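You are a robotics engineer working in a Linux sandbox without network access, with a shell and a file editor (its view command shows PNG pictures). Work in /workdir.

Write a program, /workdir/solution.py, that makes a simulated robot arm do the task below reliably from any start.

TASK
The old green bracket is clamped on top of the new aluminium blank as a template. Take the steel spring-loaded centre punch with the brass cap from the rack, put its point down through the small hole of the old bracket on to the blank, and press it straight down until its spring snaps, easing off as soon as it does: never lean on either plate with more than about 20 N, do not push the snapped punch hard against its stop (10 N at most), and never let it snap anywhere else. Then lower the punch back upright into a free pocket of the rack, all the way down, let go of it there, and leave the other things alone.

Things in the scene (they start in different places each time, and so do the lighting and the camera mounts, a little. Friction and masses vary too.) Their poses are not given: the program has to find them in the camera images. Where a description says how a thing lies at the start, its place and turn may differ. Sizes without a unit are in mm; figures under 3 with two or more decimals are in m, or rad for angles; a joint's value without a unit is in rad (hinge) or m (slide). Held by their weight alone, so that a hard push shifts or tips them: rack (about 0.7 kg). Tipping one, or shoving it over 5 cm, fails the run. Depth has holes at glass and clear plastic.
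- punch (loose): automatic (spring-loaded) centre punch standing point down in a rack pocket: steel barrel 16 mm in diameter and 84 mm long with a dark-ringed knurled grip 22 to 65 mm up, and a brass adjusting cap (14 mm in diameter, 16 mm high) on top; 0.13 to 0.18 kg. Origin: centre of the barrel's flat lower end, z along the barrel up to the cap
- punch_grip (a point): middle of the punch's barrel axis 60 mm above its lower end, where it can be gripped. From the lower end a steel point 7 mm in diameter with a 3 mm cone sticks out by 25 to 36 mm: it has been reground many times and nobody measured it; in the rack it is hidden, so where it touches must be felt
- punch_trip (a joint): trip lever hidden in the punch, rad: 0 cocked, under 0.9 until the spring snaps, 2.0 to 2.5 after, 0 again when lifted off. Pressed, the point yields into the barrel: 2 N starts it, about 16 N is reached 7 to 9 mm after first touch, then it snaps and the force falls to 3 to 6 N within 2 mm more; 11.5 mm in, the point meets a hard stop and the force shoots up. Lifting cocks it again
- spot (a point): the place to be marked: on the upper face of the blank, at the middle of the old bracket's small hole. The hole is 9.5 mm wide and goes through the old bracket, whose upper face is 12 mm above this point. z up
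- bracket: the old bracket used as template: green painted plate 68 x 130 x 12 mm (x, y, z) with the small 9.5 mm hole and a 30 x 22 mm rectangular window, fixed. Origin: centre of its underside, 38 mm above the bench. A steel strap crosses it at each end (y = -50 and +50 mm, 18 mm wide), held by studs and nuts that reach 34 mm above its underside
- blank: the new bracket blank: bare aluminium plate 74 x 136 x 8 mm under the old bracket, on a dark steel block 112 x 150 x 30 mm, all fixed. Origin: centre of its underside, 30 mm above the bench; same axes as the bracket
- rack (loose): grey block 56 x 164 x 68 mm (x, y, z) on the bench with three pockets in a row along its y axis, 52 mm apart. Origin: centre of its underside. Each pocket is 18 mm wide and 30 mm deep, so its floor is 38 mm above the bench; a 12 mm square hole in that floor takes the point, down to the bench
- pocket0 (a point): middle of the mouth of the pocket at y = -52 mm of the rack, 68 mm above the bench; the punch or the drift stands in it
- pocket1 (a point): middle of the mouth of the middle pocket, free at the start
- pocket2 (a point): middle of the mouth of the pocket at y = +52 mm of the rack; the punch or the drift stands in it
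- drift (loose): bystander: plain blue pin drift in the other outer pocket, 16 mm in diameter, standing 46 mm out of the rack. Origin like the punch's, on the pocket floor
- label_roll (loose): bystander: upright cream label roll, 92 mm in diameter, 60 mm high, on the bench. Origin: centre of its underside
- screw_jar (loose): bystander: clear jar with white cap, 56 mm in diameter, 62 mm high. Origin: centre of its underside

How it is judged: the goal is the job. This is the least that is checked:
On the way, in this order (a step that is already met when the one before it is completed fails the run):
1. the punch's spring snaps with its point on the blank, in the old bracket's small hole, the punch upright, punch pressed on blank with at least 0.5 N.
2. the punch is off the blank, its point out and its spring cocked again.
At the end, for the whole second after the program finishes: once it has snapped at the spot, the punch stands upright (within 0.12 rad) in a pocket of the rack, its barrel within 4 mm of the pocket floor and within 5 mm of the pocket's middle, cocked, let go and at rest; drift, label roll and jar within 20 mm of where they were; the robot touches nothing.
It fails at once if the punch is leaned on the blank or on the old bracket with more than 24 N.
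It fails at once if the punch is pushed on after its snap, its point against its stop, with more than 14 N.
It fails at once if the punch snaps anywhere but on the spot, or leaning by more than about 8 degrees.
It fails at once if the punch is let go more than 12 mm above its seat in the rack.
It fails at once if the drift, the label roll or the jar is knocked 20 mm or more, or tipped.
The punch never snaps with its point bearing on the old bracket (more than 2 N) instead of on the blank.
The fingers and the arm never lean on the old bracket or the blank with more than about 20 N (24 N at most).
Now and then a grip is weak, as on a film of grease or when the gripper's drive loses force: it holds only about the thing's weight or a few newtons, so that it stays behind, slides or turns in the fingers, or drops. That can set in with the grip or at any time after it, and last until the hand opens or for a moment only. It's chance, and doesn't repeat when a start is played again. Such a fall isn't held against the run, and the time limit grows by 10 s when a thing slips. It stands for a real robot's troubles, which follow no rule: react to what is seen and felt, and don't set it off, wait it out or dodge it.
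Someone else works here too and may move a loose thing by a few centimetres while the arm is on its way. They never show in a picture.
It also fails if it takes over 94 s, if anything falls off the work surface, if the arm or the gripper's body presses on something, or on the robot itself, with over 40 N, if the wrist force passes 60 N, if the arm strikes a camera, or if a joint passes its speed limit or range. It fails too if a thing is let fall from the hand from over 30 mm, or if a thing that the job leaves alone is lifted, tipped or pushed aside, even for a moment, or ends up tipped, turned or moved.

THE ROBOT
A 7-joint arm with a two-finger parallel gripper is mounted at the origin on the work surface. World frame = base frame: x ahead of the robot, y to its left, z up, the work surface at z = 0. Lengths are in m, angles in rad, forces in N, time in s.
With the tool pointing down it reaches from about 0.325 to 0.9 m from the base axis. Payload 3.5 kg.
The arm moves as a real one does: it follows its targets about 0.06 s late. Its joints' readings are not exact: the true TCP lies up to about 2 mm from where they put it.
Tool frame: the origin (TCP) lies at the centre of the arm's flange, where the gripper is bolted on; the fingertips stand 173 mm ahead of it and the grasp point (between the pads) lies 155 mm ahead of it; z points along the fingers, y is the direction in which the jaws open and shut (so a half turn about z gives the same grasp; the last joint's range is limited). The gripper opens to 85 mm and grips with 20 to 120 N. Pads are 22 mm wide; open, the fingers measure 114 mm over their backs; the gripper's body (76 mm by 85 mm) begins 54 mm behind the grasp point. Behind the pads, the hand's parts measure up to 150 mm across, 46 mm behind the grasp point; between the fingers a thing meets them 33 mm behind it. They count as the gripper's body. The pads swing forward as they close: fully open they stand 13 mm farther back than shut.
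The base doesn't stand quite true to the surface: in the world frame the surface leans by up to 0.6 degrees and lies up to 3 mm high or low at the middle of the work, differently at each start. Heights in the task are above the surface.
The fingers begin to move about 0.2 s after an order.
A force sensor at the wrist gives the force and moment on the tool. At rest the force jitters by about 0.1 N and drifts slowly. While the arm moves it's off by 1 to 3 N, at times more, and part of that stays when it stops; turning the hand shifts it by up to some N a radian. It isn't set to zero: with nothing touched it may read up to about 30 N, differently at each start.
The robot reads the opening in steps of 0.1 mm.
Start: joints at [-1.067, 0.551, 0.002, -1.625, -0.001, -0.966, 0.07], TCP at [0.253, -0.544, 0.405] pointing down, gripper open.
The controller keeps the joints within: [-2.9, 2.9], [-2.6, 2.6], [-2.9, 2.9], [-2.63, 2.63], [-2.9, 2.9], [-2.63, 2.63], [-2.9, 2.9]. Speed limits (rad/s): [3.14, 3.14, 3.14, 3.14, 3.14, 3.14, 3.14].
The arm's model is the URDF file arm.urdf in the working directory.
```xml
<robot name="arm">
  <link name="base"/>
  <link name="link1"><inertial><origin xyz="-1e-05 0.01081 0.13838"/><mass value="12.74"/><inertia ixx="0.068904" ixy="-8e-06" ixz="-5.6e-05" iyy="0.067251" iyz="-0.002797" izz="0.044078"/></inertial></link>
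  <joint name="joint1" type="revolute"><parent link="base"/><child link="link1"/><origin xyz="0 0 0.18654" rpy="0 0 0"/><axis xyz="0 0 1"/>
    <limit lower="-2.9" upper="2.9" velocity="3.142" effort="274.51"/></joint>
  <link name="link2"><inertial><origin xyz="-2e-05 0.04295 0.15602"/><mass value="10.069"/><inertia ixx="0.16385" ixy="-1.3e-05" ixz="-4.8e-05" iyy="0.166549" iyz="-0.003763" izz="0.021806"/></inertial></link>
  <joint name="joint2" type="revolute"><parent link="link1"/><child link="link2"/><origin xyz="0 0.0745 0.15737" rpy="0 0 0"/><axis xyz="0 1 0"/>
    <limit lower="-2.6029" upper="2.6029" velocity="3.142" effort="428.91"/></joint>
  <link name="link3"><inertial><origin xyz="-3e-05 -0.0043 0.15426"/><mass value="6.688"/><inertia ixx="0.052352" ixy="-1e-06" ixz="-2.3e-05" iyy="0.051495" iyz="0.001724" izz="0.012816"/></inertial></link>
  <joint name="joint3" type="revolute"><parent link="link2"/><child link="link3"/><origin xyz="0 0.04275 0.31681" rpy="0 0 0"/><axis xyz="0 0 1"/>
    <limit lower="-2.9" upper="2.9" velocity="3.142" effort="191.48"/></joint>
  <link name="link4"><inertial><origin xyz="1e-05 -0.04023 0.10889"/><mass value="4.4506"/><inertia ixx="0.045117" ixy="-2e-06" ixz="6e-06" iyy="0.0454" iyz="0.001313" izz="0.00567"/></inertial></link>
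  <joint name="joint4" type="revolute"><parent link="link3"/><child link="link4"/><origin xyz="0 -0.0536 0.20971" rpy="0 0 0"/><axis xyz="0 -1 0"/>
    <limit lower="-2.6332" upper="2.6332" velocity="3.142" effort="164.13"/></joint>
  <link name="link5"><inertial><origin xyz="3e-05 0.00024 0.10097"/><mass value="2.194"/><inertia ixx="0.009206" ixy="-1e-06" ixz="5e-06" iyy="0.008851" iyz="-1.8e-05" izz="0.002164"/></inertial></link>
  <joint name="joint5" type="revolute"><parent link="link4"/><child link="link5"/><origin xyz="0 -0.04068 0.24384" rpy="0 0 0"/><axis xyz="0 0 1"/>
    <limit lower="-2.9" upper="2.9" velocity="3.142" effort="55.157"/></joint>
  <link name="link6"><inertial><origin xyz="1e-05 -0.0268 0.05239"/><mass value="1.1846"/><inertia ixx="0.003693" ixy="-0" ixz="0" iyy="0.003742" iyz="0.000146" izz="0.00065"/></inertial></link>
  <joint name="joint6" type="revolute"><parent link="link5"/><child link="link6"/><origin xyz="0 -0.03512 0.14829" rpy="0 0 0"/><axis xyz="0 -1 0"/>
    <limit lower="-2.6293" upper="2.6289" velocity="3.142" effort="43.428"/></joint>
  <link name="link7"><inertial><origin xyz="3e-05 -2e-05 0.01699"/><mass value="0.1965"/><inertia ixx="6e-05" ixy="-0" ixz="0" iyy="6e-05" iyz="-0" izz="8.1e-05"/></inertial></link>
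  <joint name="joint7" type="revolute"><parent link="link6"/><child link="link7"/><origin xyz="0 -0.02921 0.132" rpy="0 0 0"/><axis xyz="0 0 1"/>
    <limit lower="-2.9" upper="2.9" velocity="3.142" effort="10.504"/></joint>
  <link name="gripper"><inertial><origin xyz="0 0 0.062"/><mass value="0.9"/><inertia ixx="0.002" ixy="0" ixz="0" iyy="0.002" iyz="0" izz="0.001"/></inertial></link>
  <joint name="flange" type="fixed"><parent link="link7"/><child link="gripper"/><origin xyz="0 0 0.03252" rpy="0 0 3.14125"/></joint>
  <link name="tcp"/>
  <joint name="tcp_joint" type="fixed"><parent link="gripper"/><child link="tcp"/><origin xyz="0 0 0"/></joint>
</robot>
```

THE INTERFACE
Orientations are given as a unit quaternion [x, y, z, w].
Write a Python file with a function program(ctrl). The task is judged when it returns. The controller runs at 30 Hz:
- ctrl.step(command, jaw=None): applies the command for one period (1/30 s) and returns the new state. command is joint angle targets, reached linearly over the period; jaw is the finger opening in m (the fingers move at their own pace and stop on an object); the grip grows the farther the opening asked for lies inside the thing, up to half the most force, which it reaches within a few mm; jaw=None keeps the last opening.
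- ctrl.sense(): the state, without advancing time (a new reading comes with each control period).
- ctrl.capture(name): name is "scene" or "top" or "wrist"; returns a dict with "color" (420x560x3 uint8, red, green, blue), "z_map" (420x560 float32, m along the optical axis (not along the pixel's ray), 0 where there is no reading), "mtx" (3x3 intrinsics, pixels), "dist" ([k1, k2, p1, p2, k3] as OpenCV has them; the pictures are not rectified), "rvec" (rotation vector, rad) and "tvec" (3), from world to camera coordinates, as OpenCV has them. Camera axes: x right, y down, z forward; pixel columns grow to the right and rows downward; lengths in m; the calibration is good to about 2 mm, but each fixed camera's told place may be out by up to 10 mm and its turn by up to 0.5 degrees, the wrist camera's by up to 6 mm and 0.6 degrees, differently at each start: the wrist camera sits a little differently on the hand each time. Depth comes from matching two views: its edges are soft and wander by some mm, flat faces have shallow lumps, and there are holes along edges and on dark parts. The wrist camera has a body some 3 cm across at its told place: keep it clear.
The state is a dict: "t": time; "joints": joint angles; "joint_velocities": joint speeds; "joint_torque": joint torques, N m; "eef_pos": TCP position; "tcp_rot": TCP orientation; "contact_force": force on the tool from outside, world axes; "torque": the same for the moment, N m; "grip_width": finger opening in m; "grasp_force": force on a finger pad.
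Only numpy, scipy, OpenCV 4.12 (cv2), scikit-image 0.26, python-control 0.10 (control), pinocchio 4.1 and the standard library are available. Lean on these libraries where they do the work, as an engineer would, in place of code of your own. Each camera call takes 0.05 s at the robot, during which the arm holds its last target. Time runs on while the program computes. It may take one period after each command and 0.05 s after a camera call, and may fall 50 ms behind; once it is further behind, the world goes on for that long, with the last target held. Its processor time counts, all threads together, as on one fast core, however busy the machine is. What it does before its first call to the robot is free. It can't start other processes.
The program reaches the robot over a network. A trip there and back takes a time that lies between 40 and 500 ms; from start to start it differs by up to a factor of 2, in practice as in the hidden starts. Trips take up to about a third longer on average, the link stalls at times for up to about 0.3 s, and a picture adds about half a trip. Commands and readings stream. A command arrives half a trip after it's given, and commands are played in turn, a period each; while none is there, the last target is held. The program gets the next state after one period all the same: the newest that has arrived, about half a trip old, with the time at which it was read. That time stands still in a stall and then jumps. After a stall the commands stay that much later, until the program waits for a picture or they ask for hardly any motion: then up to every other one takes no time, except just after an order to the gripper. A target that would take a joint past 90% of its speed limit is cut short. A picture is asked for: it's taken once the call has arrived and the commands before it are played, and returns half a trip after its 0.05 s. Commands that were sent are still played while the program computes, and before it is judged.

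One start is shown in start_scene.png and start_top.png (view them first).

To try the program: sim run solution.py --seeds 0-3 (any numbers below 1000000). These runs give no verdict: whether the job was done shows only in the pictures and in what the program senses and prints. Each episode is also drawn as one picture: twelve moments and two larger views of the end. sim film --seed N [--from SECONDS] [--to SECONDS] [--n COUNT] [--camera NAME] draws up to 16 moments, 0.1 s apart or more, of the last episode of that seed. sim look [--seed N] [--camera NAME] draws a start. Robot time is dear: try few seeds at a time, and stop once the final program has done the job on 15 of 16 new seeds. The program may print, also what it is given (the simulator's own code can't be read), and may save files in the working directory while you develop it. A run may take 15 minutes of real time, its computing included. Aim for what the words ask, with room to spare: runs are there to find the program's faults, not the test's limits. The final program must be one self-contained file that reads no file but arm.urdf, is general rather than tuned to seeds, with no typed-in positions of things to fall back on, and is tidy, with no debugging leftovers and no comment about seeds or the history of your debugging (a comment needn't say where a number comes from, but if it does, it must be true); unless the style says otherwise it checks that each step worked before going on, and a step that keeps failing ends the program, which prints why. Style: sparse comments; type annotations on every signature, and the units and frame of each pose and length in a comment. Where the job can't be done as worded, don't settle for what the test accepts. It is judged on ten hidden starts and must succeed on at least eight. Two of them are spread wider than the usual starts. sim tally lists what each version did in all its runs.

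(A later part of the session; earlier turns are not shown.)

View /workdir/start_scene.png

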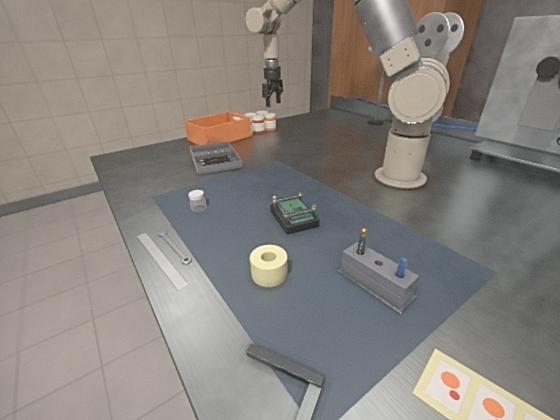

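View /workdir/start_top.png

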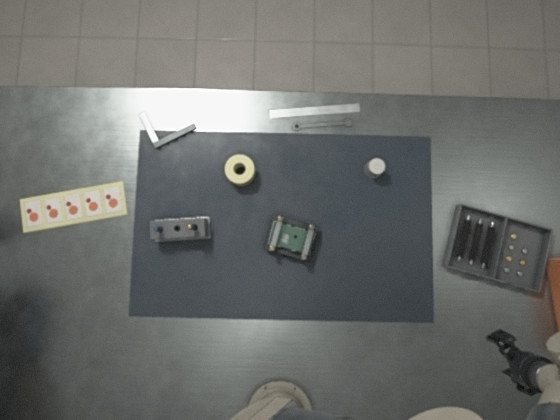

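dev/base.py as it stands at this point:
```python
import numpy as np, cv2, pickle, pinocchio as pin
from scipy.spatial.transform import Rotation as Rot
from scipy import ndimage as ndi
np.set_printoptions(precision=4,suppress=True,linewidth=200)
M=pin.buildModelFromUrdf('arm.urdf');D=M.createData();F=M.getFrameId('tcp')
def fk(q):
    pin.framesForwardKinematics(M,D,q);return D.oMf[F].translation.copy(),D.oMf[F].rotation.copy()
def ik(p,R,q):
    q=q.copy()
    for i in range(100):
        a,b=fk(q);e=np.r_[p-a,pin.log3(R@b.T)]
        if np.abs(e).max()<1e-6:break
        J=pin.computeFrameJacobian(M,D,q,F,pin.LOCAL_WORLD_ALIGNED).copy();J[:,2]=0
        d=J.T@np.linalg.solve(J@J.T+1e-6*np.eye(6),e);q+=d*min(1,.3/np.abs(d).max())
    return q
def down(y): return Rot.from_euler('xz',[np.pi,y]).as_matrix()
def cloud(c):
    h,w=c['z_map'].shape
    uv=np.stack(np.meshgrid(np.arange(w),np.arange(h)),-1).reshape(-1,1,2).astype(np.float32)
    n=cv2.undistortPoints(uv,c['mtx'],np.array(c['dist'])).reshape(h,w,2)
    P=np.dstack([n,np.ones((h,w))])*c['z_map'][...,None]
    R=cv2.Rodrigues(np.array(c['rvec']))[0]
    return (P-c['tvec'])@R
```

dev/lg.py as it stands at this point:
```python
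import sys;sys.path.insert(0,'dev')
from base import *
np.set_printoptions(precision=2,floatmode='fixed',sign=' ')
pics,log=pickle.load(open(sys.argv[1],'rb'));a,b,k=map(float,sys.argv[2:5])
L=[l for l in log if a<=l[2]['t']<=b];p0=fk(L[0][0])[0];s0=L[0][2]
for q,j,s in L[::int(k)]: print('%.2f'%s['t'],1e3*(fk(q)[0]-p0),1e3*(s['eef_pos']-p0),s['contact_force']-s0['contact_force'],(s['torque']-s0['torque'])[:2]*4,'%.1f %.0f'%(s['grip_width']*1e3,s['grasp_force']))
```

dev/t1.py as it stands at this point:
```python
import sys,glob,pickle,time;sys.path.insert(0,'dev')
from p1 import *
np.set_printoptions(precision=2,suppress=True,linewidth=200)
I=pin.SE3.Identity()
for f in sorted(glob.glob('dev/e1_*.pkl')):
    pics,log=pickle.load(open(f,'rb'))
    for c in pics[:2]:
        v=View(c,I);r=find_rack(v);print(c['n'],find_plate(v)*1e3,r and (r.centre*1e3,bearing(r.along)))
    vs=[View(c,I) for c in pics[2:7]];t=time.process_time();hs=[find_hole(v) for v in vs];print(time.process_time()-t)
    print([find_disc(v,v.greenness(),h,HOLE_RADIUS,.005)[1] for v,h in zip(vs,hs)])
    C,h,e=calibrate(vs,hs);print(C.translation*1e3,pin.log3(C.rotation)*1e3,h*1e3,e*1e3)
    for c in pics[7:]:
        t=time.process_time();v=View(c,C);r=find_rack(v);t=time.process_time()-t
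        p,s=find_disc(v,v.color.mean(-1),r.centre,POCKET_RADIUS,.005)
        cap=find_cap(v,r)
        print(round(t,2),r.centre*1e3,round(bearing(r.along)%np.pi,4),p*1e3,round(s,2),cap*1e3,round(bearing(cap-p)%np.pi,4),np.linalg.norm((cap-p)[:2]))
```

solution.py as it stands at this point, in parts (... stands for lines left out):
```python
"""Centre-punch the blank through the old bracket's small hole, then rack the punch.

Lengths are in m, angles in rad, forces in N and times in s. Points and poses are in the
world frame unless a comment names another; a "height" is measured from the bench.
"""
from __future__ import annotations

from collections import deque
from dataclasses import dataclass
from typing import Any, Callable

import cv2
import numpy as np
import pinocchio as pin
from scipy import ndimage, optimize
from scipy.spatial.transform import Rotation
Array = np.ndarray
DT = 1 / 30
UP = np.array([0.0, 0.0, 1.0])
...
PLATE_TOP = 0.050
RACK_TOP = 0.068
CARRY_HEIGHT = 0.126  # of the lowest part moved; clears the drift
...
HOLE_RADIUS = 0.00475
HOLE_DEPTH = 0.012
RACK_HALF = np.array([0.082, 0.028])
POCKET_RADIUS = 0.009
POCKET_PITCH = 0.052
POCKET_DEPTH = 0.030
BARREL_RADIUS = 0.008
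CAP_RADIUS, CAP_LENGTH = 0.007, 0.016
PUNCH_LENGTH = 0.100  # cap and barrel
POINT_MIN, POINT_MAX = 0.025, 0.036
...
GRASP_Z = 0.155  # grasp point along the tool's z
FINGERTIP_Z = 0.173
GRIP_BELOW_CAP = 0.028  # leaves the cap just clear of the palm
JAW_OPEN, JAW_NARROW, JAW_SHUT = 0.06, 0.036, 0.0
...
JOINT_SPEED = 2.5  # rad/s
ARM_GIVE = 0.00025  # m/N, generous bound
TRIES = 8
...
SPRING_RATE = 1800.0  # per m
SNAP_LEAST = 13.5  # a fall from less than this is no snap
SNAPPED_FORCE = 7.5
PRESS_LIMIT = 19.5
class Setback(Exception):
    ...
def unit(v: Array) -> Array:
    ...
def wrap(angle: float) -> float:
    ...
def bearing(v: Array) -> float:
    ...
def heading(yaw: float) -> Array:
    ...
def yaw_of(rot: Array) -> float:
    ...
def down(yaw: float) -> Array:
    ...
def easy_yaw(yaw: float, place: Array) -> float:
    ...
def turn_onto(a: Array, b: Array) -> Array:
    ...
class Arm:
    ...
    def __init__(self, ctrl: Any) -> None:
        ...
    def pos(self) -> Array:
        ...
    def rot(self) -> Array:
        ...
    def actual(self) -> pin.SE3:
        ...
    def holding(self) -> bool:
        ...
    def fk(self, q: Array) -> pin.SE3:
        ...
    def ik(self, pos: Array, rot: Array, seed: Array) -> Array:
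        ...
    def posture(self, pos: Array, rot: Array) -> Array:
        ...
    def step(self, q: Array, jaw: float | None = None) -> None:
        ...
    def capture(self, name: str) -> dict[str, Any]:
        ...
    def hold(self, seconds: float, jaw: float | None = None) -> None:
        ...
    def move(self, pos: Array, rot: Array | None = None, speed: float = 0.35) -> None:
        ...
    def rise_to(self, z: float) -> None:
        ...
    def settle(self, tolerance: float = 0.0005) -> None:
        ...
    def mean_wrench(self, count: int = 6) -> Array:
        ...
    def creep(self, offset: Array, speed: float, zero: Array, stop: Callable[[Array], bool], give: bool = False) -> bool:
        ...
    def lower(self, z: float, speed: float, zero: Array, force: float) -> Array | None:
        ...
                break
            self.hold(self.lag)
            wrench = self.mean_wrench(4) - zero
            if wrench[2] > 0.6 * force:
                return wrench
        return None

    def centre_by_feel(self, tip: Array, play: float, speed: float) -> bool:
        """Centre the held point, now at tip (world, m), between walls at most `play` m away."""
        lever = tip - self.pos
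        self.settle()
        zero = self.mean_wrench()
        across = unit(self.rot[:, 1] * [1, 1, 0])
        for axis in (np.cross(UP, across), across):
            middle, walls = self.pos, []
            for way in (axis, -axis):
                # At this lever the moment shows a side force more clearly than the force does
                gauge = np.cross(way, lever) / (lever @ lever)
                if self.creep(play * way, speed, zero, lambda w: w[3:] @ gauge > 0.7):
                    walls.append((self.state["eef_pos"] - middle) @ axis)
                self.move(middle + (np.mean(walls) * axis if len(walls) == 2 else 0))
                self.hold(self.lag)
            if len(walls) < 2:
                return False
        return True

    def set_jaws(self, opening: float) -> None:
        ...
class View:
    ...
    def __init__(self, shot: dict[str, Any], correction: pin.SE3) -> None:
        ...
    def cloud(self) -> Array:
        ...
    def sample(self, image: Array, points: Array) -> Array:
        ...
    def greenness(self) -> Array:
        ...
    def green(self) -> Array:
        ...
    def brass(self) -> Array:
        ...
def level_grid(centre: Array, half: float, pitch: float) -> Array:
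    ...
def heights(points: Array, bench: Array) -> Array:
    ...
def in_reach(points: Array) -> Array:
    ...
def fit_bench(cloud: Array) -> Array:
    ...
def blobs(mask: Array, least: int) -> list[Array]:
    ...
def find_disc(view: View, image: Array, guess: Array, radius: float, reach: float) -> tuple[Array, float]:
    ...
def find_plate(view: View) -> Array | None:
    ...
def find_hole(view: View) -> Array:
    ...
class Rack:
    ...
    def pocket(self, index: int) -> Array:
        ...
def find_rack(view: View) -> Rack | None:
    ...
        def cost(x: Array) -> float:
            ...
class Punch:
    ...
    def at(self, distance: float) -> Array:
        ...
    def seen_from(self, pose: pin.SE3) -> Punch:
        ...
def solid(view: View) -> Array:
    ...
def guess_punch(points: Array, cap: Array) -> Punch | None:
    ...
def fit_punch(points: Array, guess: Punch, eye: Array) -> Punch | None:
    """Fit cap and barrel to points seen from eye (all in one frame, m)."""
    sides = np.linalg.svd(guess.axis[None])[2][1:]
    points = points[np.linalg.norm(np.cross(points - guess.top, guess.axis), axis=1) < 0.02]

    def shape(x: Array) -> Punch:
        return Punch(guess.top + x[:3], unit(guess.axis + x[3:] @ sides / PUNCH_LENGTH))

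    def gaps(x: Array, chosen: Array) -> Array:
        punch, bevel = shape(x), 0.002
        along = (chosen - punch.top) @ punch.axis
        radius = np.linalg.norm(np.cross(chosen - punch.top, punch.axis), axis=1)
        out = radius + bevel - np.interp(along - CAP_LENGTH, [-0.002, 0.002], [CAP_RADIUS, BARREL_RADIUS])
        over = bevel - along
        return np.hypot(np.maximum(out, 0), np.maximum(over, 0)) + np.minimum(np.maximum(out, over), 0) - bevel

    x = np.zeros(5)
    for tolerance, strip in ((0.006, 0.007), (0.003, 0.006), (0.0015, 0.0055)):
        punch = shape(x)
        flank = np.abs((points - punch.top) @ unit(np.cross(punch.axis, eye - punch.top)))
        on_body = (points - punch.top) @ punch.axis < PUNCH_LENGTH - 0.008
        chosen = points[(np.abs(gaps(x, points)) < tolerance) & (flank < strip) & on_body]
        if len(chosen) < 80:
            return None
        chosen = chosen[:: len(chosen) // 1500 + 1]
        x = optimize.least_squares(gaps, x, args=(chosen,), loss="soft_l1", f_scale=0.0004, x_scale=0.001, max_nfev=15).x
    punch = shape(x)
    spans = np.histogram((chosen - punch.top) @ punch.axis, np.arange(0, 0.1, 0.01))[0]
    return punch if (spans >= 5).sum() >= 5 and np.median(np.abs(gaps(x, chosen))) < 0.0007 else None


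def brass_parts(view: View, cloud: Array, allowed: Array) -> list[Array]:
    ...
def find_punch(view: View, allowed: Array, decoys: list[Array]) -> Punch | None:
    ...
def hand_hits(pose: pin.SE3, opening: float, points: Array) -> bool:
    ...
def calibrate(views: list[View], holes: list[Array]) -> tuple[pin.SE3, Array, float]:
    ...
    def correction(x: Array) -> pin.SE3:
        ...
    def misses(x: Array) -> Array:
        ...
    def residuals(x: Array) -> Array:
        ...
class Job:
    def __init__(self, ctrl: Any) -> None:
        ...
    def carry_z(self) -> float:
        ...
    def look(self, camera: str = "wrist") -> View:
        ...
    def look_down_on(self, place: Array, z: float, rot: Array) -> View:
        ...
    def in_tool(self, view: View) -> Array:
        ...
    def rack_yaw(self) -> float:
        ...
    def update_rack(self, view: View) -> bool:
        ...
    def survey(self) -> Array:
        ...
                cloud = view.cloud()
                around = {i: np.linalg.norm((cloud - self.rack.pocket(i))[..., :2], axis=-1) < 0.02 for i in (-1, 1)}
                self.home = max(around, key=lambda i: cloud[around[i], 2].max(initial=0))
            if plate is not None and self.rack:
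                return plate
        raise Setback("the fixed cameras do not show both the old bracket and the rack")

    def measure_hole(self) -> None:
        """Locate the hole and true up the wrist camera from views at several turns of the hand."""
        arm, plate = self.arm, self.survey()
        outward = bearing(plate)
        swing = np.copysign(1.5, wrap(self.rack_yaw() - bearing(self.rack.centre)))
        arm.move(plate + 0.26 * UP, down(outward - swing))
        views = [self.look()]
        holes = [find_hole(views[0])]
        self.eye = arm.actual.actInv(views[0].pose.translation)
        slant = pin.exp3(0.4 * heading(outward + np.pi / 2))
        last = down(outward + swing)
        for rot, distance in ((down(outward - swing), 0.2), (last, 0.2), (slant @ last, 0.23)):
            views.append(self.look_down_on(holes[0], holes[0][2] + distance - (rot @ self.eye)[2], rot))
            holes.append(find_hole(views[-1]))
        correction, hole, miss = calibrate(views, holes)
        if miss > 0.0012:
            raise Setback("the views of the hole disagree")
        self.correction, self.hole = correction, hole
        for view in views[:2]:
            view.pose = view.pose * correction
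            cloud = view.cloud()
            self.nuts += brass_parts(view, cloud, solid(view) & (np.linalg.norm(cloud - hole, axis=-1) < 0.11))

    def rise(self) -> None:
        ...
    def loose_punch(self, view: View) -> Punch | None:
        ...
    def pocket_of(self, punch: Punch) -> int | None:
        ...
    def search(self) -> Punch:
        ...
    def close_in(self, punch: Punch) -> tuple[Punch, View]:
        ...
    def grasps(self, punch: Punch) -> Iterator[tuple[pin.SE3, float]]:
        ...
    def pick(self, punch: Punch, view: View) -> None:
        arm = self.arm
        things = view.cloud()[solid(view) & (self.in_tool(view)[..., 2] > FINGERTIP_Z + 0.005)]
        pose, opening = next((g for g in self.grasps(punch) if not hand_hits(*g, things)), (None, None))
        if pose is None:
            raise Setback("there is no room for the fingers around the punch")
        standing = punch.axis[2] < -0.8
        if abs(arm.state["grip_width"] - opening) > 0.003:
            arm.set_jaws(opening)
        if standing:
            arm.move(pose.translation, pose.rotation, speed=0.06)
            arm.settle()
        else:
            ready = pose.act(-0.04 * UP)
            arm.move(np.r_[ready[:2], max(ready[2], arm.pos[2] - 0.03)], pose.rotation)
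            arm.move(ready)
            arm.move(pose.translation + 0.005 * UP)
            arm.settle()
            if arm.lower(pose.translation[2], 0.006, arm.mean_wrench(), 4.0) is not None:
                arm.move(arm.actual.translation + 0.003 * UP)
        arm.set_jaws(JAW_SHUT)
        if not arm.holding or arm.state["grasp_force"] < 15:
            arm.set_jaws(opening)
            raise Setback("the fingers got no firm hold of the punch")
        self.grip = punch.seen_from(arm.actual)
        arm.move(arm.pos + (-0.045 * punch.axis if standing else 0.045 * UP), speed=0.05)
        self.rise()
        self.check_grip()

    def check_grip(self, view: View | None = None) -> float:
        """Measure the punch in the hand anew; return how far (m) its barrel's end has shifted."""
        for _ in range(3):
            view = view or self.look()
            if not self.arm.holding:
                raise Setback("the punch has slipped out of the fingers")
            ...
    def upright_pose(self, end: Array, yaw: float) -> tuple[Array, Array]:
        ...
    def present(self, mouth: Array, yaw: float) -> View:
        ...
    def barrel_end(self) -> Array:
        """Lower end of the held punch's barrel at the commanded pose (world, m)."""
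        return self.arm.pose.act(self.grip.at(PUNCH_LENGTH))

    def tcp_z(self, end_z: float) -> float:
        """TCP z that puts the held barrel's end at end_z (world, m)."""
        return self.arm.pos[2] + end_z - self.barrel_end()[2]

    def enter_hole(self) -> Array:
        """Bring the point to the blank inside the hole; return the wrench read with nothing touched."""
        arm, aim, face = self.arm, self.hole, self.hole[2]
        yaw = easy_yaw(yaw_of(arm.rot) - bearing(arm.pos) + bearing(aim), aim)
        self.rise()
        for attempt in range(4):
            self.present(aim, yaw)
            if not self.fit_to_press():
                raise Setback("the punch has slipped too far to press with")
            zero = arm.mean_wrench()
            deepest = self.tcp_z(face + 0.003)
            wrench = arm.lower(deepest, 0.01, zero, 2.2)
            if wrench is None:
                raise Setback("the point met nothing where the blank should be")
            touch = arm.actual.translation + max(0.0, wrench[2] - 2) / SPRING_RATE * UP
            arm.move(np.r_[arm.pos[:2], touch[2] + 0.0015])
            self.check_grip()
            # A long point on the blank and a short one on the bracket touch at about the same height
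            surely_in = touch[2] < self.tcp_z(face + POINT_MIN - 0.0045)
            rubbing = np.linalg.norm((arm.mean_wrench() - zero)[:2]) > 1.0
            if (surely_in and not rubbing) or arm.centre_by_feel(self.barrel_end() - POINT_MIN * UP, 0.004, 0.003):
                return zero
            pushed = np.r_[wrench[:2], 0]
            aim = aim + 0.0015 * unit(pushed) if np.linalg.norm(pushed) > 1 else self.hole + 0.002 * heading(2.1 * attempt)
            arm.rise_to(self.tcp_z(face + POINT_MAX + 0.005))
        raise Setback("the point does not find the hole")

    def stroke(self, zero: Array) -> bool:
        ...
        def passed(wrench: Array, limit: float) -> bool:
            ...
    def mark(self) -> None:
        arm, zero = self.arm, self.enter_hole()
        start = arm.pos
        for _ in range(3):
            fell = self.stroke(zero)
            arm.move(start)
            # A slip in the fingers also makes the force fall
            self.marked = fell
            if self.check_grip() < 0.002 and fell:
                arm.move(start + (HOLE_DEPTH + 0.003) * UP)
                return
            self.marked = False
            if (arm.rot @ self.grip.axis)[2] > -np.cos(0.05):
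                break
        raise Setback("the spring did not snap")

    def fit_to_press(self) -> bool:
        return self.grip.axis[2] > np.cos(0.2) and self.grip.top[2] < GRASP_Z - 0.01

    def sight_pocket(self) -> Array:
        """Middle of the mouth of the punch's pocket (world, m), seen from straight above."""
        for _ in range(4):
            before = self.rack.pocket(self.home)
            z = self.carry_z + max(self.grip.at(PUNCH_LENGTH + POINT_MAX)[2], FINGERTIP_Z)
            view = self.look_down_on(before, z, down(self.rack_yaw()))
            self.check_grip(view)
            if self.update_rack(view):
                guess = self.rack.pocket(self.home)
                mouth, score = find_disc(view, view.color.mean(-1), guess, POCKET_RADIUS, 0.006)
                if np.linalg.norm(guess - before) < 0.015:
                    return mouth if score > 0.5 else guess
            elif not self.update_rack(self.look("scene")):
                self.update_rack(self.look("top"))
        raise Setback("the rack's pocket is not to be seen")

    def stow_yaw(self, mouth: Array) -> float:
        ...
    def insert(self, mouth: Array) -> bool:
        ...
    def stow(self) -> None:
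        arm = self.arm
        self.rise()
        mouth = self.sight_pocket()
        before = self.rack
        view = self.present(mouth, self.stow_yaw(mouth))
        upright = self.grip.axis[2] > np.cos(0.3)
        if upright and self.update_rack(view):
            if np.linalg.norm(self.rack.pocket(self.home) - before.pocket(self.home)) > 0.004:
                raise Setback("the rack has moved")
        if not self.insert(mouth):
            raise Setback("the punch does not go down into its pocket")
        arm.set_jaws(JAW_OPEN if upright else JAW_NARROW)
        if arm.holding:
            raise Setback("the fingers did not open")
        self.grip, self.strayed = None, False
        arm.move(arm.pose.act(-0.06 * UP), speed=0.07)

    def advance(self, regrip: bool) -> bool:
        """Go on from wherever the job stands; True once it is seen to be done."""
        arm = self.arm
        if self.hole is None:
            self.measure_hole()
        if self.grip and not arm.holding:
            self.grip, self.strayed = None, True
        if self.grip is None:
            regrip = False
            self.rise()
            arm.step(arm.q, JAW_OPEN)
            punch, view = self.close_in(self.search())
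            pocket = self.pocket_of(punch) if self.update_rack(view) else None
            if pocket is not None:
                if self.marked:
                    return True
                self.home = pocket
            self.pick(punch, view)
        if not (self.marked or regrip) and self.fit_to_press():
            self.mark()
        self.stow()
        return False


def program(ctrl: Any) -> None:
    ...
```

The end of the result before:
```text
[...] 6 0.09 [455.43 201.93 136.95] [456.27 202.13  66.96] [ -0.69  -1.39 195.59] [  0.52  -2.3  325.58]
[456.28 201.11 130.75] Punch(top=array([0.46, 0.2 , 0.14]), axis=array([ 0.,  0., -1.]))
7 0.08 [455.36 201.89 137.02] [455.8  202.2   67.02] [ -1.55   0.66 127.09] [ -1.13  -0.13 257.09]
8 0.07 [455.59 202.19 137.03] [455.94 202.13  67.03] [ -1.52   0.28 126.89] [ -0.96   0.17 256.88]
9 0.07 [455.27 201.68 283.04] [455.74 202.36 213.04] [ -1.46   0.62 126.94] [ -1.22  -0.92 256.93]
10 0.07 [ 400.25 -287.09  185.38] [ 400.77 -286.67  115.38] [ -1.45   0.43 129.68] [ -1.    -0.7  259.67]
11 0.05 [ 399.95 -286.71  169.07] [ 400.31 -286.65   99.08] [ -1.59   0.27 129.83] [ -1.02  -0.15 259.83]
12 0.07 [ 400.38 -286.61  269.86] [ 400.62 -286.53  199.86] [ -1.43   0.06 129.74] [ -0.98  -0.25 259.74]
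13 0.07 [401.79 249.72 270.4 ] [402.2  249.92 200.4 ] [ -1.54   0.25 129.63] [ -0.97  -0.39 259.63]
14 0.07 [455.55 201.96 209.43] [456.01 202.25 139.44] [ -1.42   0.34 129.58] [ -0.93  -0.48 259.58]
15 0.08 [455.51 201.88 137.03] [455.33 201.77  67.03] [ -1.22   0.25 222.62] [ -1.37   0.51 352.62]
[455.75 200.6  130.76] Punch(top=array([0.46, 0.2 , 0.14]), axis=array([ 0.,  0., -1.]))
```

```bash
cd /workdir; sed -i 's/(0.003, 0.006), (0.0015, 0.0055))/(0.003, 0.006), (0.0015, 0.0055), (0.0015, 0.0055))/; s/^from collections import deque/from collections import deque\nfrom contextlib import suppress/; s/import Any, Callable/import Any, Callable, Iterator/' solution.py
cat > dev/t1.py <<'E'
import sys,glob,pickle,time;sys.path.insert(0,'dev');sys.path.insert(0,'.')
from solution import *
from base import fk
np.set_printoptions(precision=2,suppress=True,linewidth=200)
I=pin.SE3.Identity()
for f in sorted(glob.glob('dev/e1_*.pkl')):
    pics,log=pickle.load(open(f,'rb'))
    for c in pics[:2]:
        v=View(c,I);r=find_rack(v);print(c['n'],find_plate(v)*1e3,r and (r.centre*1e3,bearing(r.along)))
    vs=[View(c,I) for c in pics[2:7]];C,h,e=calibrate(vs,[find_hole(v) for v in vs])
    print([len(brass_parts(v,v.cloud(),solid(v)&(np.linalg.norm(v.cloud()-h,axis=-1)<.11))) for v in vs])
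    for c in pics[7:]:
        v=View(c,C);p,R=fk(c['s']['joints']);W=v.cloud();P=(W-p)@R
        u=find_punch(v,(P[...,2]>.176)&(heights(W,fit_bench(W))>.005),[]);r=find_rack(v)
        print(u and (u.top*1e3,u.at(.07)*1e3),r.pocket(1)*1e3,r.pocket(-1)*1e3)
E
OMP_NUM_THREADS=1 python dev/t1.py
cat > dev/trace.py <<'E'

def _fmt(x):
    if isinstance(x,Punch): return f"Punch({x.top*1e3} tip {x.at(.13)*1e3})"
    if isinstance(x,View): return 'view'
    if isinstance(x,tuple): return ' '.join(map(_fmt,x))
    if isinstance(x,pin.SE3): return f"{x.translation*1e3} {pin.log3(x.rotation)*1e3}"
    if isinstance(x,np.ndarray): return str(x*1e3 if len(x)==3 else x[:3])
    if isinstance(x,float): return '%.2f'%(x*1e3)
    return str(x)
def _tr(cls,name):
    f=getattr(cls,name)
    def g(self,*a,**k):
        arm=getattr(self,'arm',self);p=arm.pos
        r=f(self,*a,**k)
        if name=='lower' and r is None: return r
        ex=_fmt(self.grip) if name=='check_grip' else _fmt((arm.pos-p)@arm.rot) if name in('centre_by_feel','stroke') else _fmt(self.barrel_end()-self.hole) if name=='enter_hole' else _fmt(self.barrel_end()-a[0]) if name=='insert' else _fmt(self.rack.pocket(self.home)) if name in('sight_pocket','pocket_of') else '%.2f'%arm.lag if name=='measure_hole' else ''
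        print('%5.1f'%arm.state['t'],name,_fmt(r),ex);return r
    setattr(cls,name,g)
for n in 'measure_hole search close_in pocket_of pick check_grip enter_hole stroke sight_pocket insert stow'.split(): _tr(Job,n)
for n in 'lower centre_by_feel'.split(): _tr(Arm,n)
_cal=calibrate
def calibrate(*a):
    r=_cal(*a);print('cal',_fmt(r));return r
E
cat > dev/run.sh <<'E'
s=$1;shift
cat solution.py dev/trace.py "$@" dev/wrap.py > dev/cur.py; sim run dev/cur.py --seeds $s
E
sh dev/run.sh 0-1
```

```text
top [ 406.49 -285.27   50.96] (array([441.08, 157.97,  73.56]), 1.1242725374000098)
scene [ 392.27 -280.75   40.38] (array([432.34, 161.64,  63.23]), 1.1228537525533802)
[4, 3, 4, 4, 4]
(array([455.93, 200.85, 136.84]), array([455.56, 201.11,  66.84])) [455.88 201.62  66.69] [410.93 107.83  66.69]
(array([455.68, 200.58, 136.87]), array([456.01, 201.98,  66.88])) [455.95 201.75  66.79] [410.89 108.02  66.79]
(array([455.1 , 201.82, 136.91]), array([455.34, 202.34,  66.91])) [455.87 201.91  66.84] [410.63 108.26  66.84]
(array([456.25, 202.65, 136.91]), array([455.61, 202.64,  66.91])) [456.65 202.18  66.71] [411.15 108.67  66.71]
top [ 570.18 -173.43   55.61] (array([591.14, 293.49,  76.41]), -1.3554959438851448)
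scene [ 560.52 -177.32   54.69] (array([589.31, 293.59,  78.57]), -1.330085142090135)
[2, 4, 4, 4, 4]
(array([574.61, 343.35, 142.19]), array([574.61, 344.23,  72.19])) [598.56 243.08  71.78] [574.3  344.21  71.78]
(array([574.98, 343.25, 142.4 ]), array([574.56, 343.95,  72.4 ])) [598.53 243.38  72.01] [574.26 344.51  72.01]
(array([573.4 , 343.97, 142.38]), array([573.97, 344.02,  72.38])) [598.63 243.37  71.96] [574.36 344.5   71.96]
(array([574.31, 345.19, 142.35]), array([574.15, 345.22,  72.35])) [598.06 244.03  71.95] [574.24 345.27  71.95]
top [636.45 -98.86  37.31] None
scene [ 651.29 -108.69   43.02] (array([623.21, 197.02,  61.63]), 1.48074715831796)
[2, 4, 4, 4, 4]
(array([608.94, 142.14, 137.72]), array([607.9 , 142.43,  67.73])) [617.05 245.82  67.72] [608.17 142.2   67.72]
(array([608.86, 142.34, 137.88]), array([608.33, 142.66,  67.88])) [617.25 245.72  67.75] [608.07 142.12  67.75]
(array([608.47, 143.23, 137.95]), array([608.08, 143.9 ,  67.95])) [617.51 246.44  67.69] [608.73 142.81  67.69]
(array([609.11, 143.68, 137.95]), array([608.68, 143.28,  67.95])) [617.12 246.18  67.8 ] [608.57 142.54  67.8 ]
seed 0: ran (53.23 s, 1.21 s of it while the program computed)
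  peaks (forces smoothed over 0.04 s; joint_speed as a share of its limit): {'wrist_N': 14.47, 'joint_speed': 0.74}
  printed:
    cal [-3.73 -2.33  1.83] [1.09 7.91 3.6 ] [ 569.2  -175.16   49.4 ] 0.19
      8.3 measure_hole None 0.18
     11.8 search Punch([574.43 345.02 140.06] tip [573.09 345.27  10.07]) 
     13.0 close_in Punch([574.4  344.96 140.16] tip [573.48 345.39  10.16]) view 
     13.0 pocket_of -1 [574.4  345.27  69.6 ]
     17.3 check_grip 0.76 Punch([ -0.51   0.23 126.82] tip [  0.52  -0.6  256.81])
     17.3 pick None 
     19.8 check_grip 0.56 Punch([ -0.47   0.17 126.89] tip [  0.25   0.09 256.89])
     21.2 check_grip 0.16 Punch([ -0.44   0.06 126.86] tip [  0.41   0.01 256.85])
     24.7 lower [-0.95  0.72  8.59] 
     25.8 check_grip 0.14 Punch([ -0.43   0.12 126.97] tip [  0.47  -0.07 256.97])
     26.2 enter_hole [  9.85  13.39 -26.95] [ 0.   -0.23 20.86]
     31.7 stroke True [ 0.07 -0.01 12.8 ]
     32.9 check_grip 0.44 Punch([ -0.31   0.11 126.97] tip [  0.27   0.48 256.97])
     37.0 check_grip 0.38 Punch([ -0.34   0.22 126.98] tip [  0.49  -0.   256.98])
     37.0 sight_pocket [573.69 345.29  69.48] [574.77 344.03  69.48]
     38.4 check_grip 0.33 Punch([ -0.22  -0.02 126.76] tip [  0.56  -0.24 256.76])
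     39.6 check_grip 0.42 Punch([ -0.44   0.09 127.  ] tip [  0.56   0.17 257.  ])
     46.7 lower [-2.3  -0.38  9.4 ] 
     47.3 check_grip 0.52 Punch([ -0.41   0.19 126.93] tip [  0.48  -0.52 256.92])
     47.3 insert True [  0.14   0.14 -28.98]
     48.8 stow None 
     50.4 search Punch([573.73 345.43 140.1 ] tip [574.58 344.98  10.1 ]) 
     51.8 close_in Punch([573.83 345.22 140.1 ] tip [573.9  345.57  10.1 ]) view 
     51.8 pocket_of -1 [574.27 345.1   69.6 ]
    Done: the blank is marked and the punch stands in the rack.
    dev/r_68158.pkl
seed 1: ran (50.02 s, 1.57 s of it while the program computed)
  peaks (forces smoothed over 0.04 s; joint_speed as a share of its limit): {'wrist_N': 14.69, 'joint_speed': 0.75}
  printed:
    cal [ 2.96 -1.22  0.91] [1.8  1.61 1.47] [ 642.66 -109.29   48.74] 0.28
      8.3 measure_hole None 0.18
     11.0 search Punch([609.26 143.03 136.62] tip [607.44 142.39   6.63]) 
     12.1 close_in Punch([608.78 142.6  136.8 ] tip [607.86 143.82   6.81]) view 
     12.1 pocket_of -1 [608.24 142.5   66.58]
     16.3 check_grip 0.67 Punch([  0.29   0.14 127.03] tip [ -0.88  -0.61 257.02])
     16.3 pick None 
     18.7 check_grip 0.27 Punch([  0.51   0.13 127.25] tip [ -0.9   -0.81 257.24])
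     20.0 check_grip 0.28 Punch([  0.31   0.03 127.44] tip [ -1.12  -0.84 257.43])
     23.1 lower [-0.23  0.77  5.19] 
     24.0 check_grip 0.10 Punch([  0.4    0.28 127.38] tip [ -1.05  -0.93 257.37])
     24.2 enter_hole [  1.67 -10.84  -8.07] [-0.11 -0.09 18.77]
     29.7 stroke True [-0.14 -0.09 13.01]
     30.7 check_grip 0.17 Punch([  0.2    0.15 127.26] tip [ -1.13  -0.94 257.25])
     34.0 check_grip 0.40 Punch([  0.28   0.14 127.15] tip [ -0.89  -0.52 257.14])
     34.0 sight_pocket [607.38 143.3   66.45] [607.74 144.2   66.45]
     35.4 check_grip 0.42 Punch([  0.5    0.1  127.36] tip [ -0.82  -0.96 257.35])
     36.6 check_grip 0.36 Punch([  0.27   0.04 127.49] tip [ -1.03  -0.61 257.48])
     43.9 lower [-1.64  0.49  8.1 ] 
     44.4 check_grip 0.57 Punch([  0.22   0.11 127.2 ] tip [ -0.48  -0.97 257.19])
     44.4 insert True [  0.     0.19 -29.55]
     45.9 stow None 
     47.4 search Punch([608.87 142.99 136.59] tip [608.06 143.43   6.59]) 
     48.5 close_in Punch([609.   142.88 136.75] tip [607.65 143.88   6.76]) view 
     48.5 pocket_of -1 [608.13 142.58  66.55]
    Done: the blank is marked and the punch stands in the rack.
    dev/r_69624.pkl
seed 0 drawn, picture: /workdir/pics/film_9_0.png
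seed 1 drawn, picture: /workdir/pics/film_9_1.png
2 run
```

```bash
cd /workdir; python dev/lg.py dev/r_68158.pkl 23.4 32.7 2 | cut -d']' -f1-3
```

View /workdir/pics/film_9_0.png

```text
23.41 [ 0.00  0.00  0.00] [-0.01 -0.05  2.34] [ 0.00  0.00  0.00
23.47 [ 0.00  0.00 -0.67] [-0.01 -0.06  1.76] [-0.07 -0.31 -0.14
23.53 [ 0.00  0.00 -1.33] [-0.01 -0.05  1.09] [ 0.12  0.44 -0.36
23.59 [ 0.00  0.00 -2.00] [-0.01 -0.03  0.50] [ 0.67  0.01  0.14
23.68 [ 0.00  0.00 -2.67] [-0.01 -0.04 -0.33] [-0.71 -0.24 -0.03
23.73 [ 0.00  0.00 -3.33] [-0.01 -0.05 -0.91] [-0.09 -0.32  0.07
23.81 [ 0.00  0.00 -4.00] [-0.00 -0.04 -1.66] [ 0.34 -0.04 -0.17
23.88 [ 0.00 -0.00 -4.49] [-0.01 -0.05 -2.33] [ 0.09 -0.19  0.14
23.93 [ 0.00  0.00 -5.16] [-0.01 -0.05 -2.83] [ 0.28 -0.34 -0.23
24.02 [ 0.00  0.00 -5.82] [ 0.00 -0.06 -3.72] [-0.30  0.32  1.26
24.06 [ 0.00  0.00 -6.49] [ 0.05 -0.10 -3.94] [-0.27  0.27  2.23
24.06 [ 0.00  0.00 -7.16] [ 0.05 -0.10 -3.94] [-0.27  0.27  2.23
24.06 [ 0.00  0.00 -7.16] [ 0.05 -0.10 -3.94] [-0.27  0.27  2.23
24.06 [ 0.00  0.00 -7.16] [ 0.05 -0.10 -3.94] [-0.27  0.27  2.23
24.32 [ 0.00  0.00 -7.49] [ 0.12 -0.07 -5.91] [-0.38  0.14  6.58
24.42 [ 0.00  0.00 -7.49] [ 0.12 -0.08 -5.88] [-0.73  0.23  6.73
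24.48 [ 0.00  0.00 -7.49] [ 0.12 -0.07 -6.35] [-1.10  0.20  7.46
24.50 [ 0.00  0.00 -7.49] [ 0.11 -0.09 -6.63] [-0.85  0.02  7.71
24.62 [ 0.00  0.00 -7.49] [ 0.15 -0.08 -6.96] [-0.85  0.81  8.57
24.68 [ 0.00  0.00 -7.49] [ 0.15 -0.11 -7.07] [-0.87  0.72  8.80
24.74 [ 0.00 -0.00 -7.46] [ 0.14 -0.12 -6.97] [-1.36  0.52  8.66
24.81 [ 0.00  0.00 -6.90] [ 0.17 -0.08 -7.04] [-1.29  0.77  8.68
24.88 [ 0.00 -0.00 -5.53] [ 0.13 -0.14 -7.01] [-1.19  0.82  8.66
24.94 [ 0.00 -0.00 -3.80] [ 0.16 -0.08 -7.01] [-1.04  0.75  8.44
25.01 [ 0.00  0.00 -2.42] [ 0.08 -0.11 -6.72] [-0.56 -0.12  7.62
25.07 [ 0.00 -0.00 -1.87] [-0.07 -0.07 -5.38] [ 0.50 -0.10  4.93
25.15 [-0.00  0.00 -1.84] [-0.18  0.07 -3.69] [ 0.26 -0.39  0.23
25.21 [-0.00  0.00 -1.84] [-0.55  0.20 -3.04] [-0.11 -0.05  0.01
25.27 [-0.00  0.00 -1.84] [-0.42  0.16 -2.63] [ 0.02 -0.18  0.06
25.34 [-0.00  0.00 -1.84] [-0.33  0.16 -2.64] [-0.18  0.05 -0.35
25.41 [-0.00  0.00 -1.84] [-0.29  0.13 -2.56] [-0.09  0.30 -0.35
25.48 [-0.00  0.00 -1.84] [-0.18  0.12 -2.40] [ 0.05  0.11 -0.23
25.54 [-0.00  0.00 -1.84] [-0.14  0.10 -2.25] [ 0.06 -0.08 -0.26
25.61 [-0.00  0.00 -1.84] [-0.09  0.09 -2.10] [ 0.15 -0.16 -0.26
25.78 [-0.00  0.00 -1.84] [-0.04  0.08 -1.93] [ 0.09  0.12 -0.03
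25.98 [-0.00  0.00 -1.84] [-0.02  0.07 -1.87] [-0.02  0.04  0.08
26.06 [-0.00  0.00 -1.84] [-0.01  0.07 -1.86] [-0.06 -0.11  0.17
26.12 [-0.00  0.00 -1.84] [-0.01  0.07 -1.86] [ 0.05 -0.04 -0.01
26.20 [-0.00  0.00 -1.97] [-0.01  0.07 -1.85] [-0.13 -0.12 -0.06
26.26 [-0.00  0.00 -2.24] [-0.00  0.08 -1.85] [ 0.03 -0.05  0.01
26.32 [-0.00  0.00 -2.50] [-0.01  0.07 -1.85] [-0.09 -0.08 -0.01
26.39 [-0.00  0.00 -2.77] [-0.01  0.07 -1.85] [ 0.03  0.04  0.06
26.46 [-0.00  0.00 -3.04] [-0.01  0.07 -1.85] [-0.06  0.01  0.07
26.52 [-0.00  0.00 -3.30] [ 0.05  0.05 -1.89] [-0.18  0.21  0.04
26.59 [-0.00  0.00 -3.52] [ 0.22  0.02 -2.21] [-0.22 -0.17  0.21
26.67 [-0.00  0.00 -3.79] [ 0.28 -0.00 -2.69] [-0.01  0.13 -0.08
26.73 [-0.00  0.00 -4.06] [ 0.33 -0.01 -3.05] [-0.09 -0.35 -0.18
26.79 [-0.00  0.00 -4.32] [ 0.25  0.01 -3.40] [-0.35 -0.11 -0.26
26.87 [-0.00  0.00 -4.59] [ 0.21 -0.03 -3.73] [-0.36 -0.09  1.42
26.92 [-0.00  0.00 -4.86] [ 0.21 -0.03 -3.84] [-0.20  0.04  2.29
26.92 [-0.00  0.00 -5.12] [ 0.21 -0.03 -3.84] [-0.20  0.04  2.29
26.92 [-0.00  0.00 -5.12] [ 0.21 -0.03 -3.84] [-0.20  0.04  2.29
27.13 [-0.00  0.00 -5.12] [ 0.18 -0.03 -4.45] [ 0.03  0.03  3.49
27.19 [-0.00  0.00 -5.39] [ 0.17 -0.04 -4.44] [-0.07  0.05  3.59
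27.26 [-0.00  0.00 -5.66] [ 0.16 -0.04 -4.51] [ 0.16  0.21  3.58
27.32 [-0.00  0.00 -5.92] [ 0.15 -0.03 -4.79] [ 0.41  0.38  4.10
27.39 [-0.00  0.00 -6.19] [ 0.15 -0.05 -4.98] [ 0.17  0.15  4.29
27.46 [-0.00  0.00 -6.46] [ 0.15 -0.04 -5.09] [ 0.09  0.13  4.82
27.52 [-0.00  0.00 -6.72] [ 0.15 -0.04 -5.36] [ 0.38  0.48  5.47
27.59 [-0.00  0.00 -6.99] [ 0.15 -0.06 -5.66] [ 0.09  0.53  6.09
27.67 [-0.00  0.00 -7.26] [ 0.15 -0.06 -5.96] [-0.13  0.37  6.37
27.73 [-0.00  0.00 -7.52] [ 0.14 -0.07 -6.18] [-0.08  0.42  6.77
27.80 [-0.00  0.00 -7.79] [ 0.16 -0.06 -6.46] [ 0.04  0.49  7.49
27.85 [-0.00  0.00 -8.06] [ 0.16 -0.08 -6.62] [-0.40  0.39  7.74
27.92 [-0.00  0.00 -8.32] [ 0.17 -0.08 -6.84] [-0.09  0.33  8.21
27.98 [-0.00  0.00 -8.59] [ 0.18 -0.08 -7.05] [-0.45  0.41  8.59
28.06 [-0.00  0.00 -8.86] [ 0.18 -0.09 -7.29] [-0.22  0.52  9.34
28.12 [-0.00  0.00 -9.12] [ 0.20 -0.09 -7.48] [-0.55  0.68  9.59
28.19 [-0.00  0.00 -9.39] [ 0.21 -0.10 -7.72] [-0.65  0.63 10.06
28.26 [-0.00  0.00 -9.66] [ 0.22 -0.11 -7.93] [-0.87  0.87 10.15
28.32 [-0.00  0.00 -9.92] [ 0.23 -0.11 -8.15] [-0.61  0.80 10.83
28.39 [ -0.00   0.00 -10.19] [ 0.24 -0.12 -8.36] [-0.59  0.84 11.26
28.42 [ -0.00   0.00 -10.46] [ 0.24 -0.12 -8.44] [-0.92  0.89 11.65
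28.42 [ -0.00   0.00 -10.59] [ 0.24 -0.12 -8.44] [-0.92  0.89 11.65
28.42 [ -0.00   0.00 -10.59] [ 0.24 -0.12 -8.44] [-0.92  0.89 11.65
28.42 [ -0.00   0.00 -10.59] [ 0.24 -0.12 -8.44] [-0.92  0.89 11.65
28.73 [ -0.00   0.00 -10.72] [ 0.28 -0.15 -9.30] [-0.64  1.13 12.99
28.79 [ -0.00   0.00 -10.82] [ 0.29 -0.15 -9.26] [-0.71  1.15 12.95
28.86 [ -0.00   0.00 -10.91] [ 0.30 -0.15 -9.43] [-0.80  1.25 13.25
28.93 [ -0.00   0.00 -11.00] [ 0.29 -0.16 -9.62] [-0.66  1.07 13.49
28.99 [ -0.00   0.00 -11.10] [ 0.30 -0.16 -9.59] [-0.77  1.13 13.65
29.05 [ -0.00   0.00 -11.19] [ 0.32 -0.15 -9.72] [-0.95  1.32 13.81
29.13 [ -0.00   0.00 -11.28] [ 0.31 -0.17 -9.97] [-0.81  1.09 14.21
29.19 [ -0.00   0.00 -11.38] [  0.32  -0.16 -10.06] [-0.99  0.94 14.30
29.24 [ -0.00   0.00 -11.47] [  0.32  -0.17 -10.10] [-0.98  1.04 14.26
29.32 [ -0.00   0.00 -11.56] [  0.32  -0.17 -10.18] [-1.01  1.12 14.59
29.40 [ -0.00   0.00 -11.66] [  0.33  -0.17 -10.27] [-1.06  1.09 14.59
29.46 [ -0.00   0.00 -11.75] [  0.33  -0.17 -10.34] [-1.12  1.34 14.68
29.52 [ -0.00   0.00 -11.84] [  0.33  -0.17 -10.42] [-1.08  1.38 14.59
29.59 [ -0.00   0.00 -11.94] [  0.33  -0.18 -10.50] [-1.27  1.32 14.87
29.66 [ -0.00   0.00 -12.03] [  0.34  -0.18 -10.58] [-1.00  1.17 14.79
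29.73 [ -0.00   0.00 -12.12] [  0.34  -0.18 -10.66] [-1.06  1.33 14.99
29.79 [ -0.00   0.00 -12.22] [  0.34  -0.18 -10.74] [-1.19  1.48 15.02
29.86 [ -0.00   0.00 -12.31] [  0.35  -0.18 -10.82] [-0.96  1.49 15.28
29.93 [ -0.00   0.00 -12.40] [  0.35  -0.18 -10.91] [-1.10  1.47 15.36
29.99 [ -0.00   0.00 -12.50] [  0.35  -0.19 -10.98] [-1.14  1.60 15.32
30.06 [ -0.00   0.00 -12.59] [  0.35  -0.19 -11.06] [-1.11  1.40 15.66
30.12 [ -0.00   0.00 -12.68] [  0.36  -0.19 -11.15] [-1.22  1.48 15.79
30.15 [ -0.00   0.00 -12.78] [  0.36  -0.19 -11.18] [-1.29  1.27 15.79
30.15 [ -0.00   0.00 -12.82] [  0.36  -0.19 -11.18] [-1.29  1.27 15.79
30.15 [ -0.00   0.00 -12.82] [  0.36  -0.19 -11.18] [-1.29  1.27 15.79
30.39 [ -0.00   0.00 -12.87] [  0.36  -0.19 -11.35] [-1.09  1.37 15.85
30.46 [ -0.00   0.00 -12.96] [  0.37  -0.19 -11.38] [-1.17  1.38 15.94
30.52 [ -0.00   0.00 -13.06] [  0.38  -0.20 -11.48] [-1.14  1.36 16.00
30.58 [ -0.00   0.00 -13.15] [  0.37  -0.20 -11.54] [-1.15  1.25 15.89
30.66 [ -0.00   0.00 -13.24] [  0.37  -0.19 -11.69] [-1.02  1.27 16.11
30.72 [ -0.00   0.00 -13.34] [  0.37  -0.20 -11.74] [-1.33  1.58 16.09
30.79 [ -0.00   0.00 -13.43] [  0.38  -0.19 -11.84] [-1.19  1.61 16.24
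30.84 [ -0.00   0.00 -13.52] [  0.38  -0.20 -11.91] [-1.06  1.51 16.18
30.93 [ -0.00   0.00 -13.62] [  0.38  -0.19 -12.03] [-1.15  1.34 16.29
31.00 [ -0.00   0.00 -13.71] [  0.38  -0.20 -12.14] [-1.22  1.36 16.19
31.04 [ -0.00   0.00 -13.80] [  0.38  -0.20 -12.21] [-1.10  1.35 15.94
31.12 [ -0.00   0.00 -13.90] [  0.38  -0.19 -12.34] [-1.12  1.28 15.92
31.19 [ -0.00   0.00 -13.99] [  0.38  -0.19 -12.45] [-0.99  1.34 15.67
31.26 [ -0.00   0.00 -14.08] [  0.38  -0.19 -12.57] [-0.96  1.46 15.24
31.32 [ -0.00   0.00 -14.18] [  0.37  -0.19 -12.69] [-0.73  1.29 15.01
31.39 [ -0.00   0.00 -14.27] [  0.37  -0.18 -12.85] [-0.92  1.19 14.49
31.46 [ -0.00   0.00 -14.36] [  0.36  -0.18 -13.02] [-0.81  1.20 13.77
31.52 [ -0.00   0.00 -14.46] [  0.35  -0.16 -13.23] [-0.50  0.96 12.36
31.60 [ -0.00   0.00 -14.55] [  0.32  -0.14 -13.56] [-0.24  0.49 10.03
31.66 [ -0.00   0.00 -14.62] [  0.27  -0.10 -13.93] [ 0.24  0.64  7.20
31.73 [  0.00  -0.00 -14.61] [  0.19  -0.04 -14.43] [ 0.47  0.35  4.47
31.79 [ -0.00   0.00 -13.90] [  0.14  -0.03 -14.76] [ 0.94  0.26  3.58
31.82 [ -0.00   0.00 -11.96] [  0.13  -0.03 -14.82] [ 1.13  0.13  3.76
31.82 [-0.00  0.00 -9.04] [  0.13  -0.03 -14.82] [ 1.13  0.13  3.76
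31.82 [-0.00  0.00 -5.90] [  0.13  -0.03 -14.82] [ 1.13  0.13  3.76
32.06 [-0.00  0.00 -3.40] [  0.05  -0.02 -14.52] [ 1.05  0.18  4.11
32.13 [-0.00  0.00 -2.08] [ -0.30   0.04 -14.08] [ 1.03 -0.06  4.12
32.19 [-0.00  0.00 -1.84] [ -0.49  -0.10 -11.65] [-0.28  0.81 14.59
32.26 [-0.00  0.00 -1.84] [-0.45 -0.07 -7.18] [-0.61  0.94  8.55
32.33 [-0.00  0.00 -1.84] [-0.52  0.05 -4.58] [-0.13 -0.54  2.49
32.39 [-0.00  0.00 -1.84] [-0.78  0.02 -2.69] [ 0.01  0.04  0.40
32.46 [-0.00  0.00 -1.84] [-0.59  0.19 -1.97] [-0.03  0.39  0.26
32.52 [-0.00  0.00 -1.84] [-0.52  0.04 -2.07] [ 0.18  0.08 -0.30
32.59 [-0.00  0.00 -1.84] [-0.51  0.01 -2.00] [-0.19 -0.31 -0.19
32.67 [-0.00  0.00 -1.84] [-0.27  0.08 -1.88] [ 0.19 -0.24 -0.20
```

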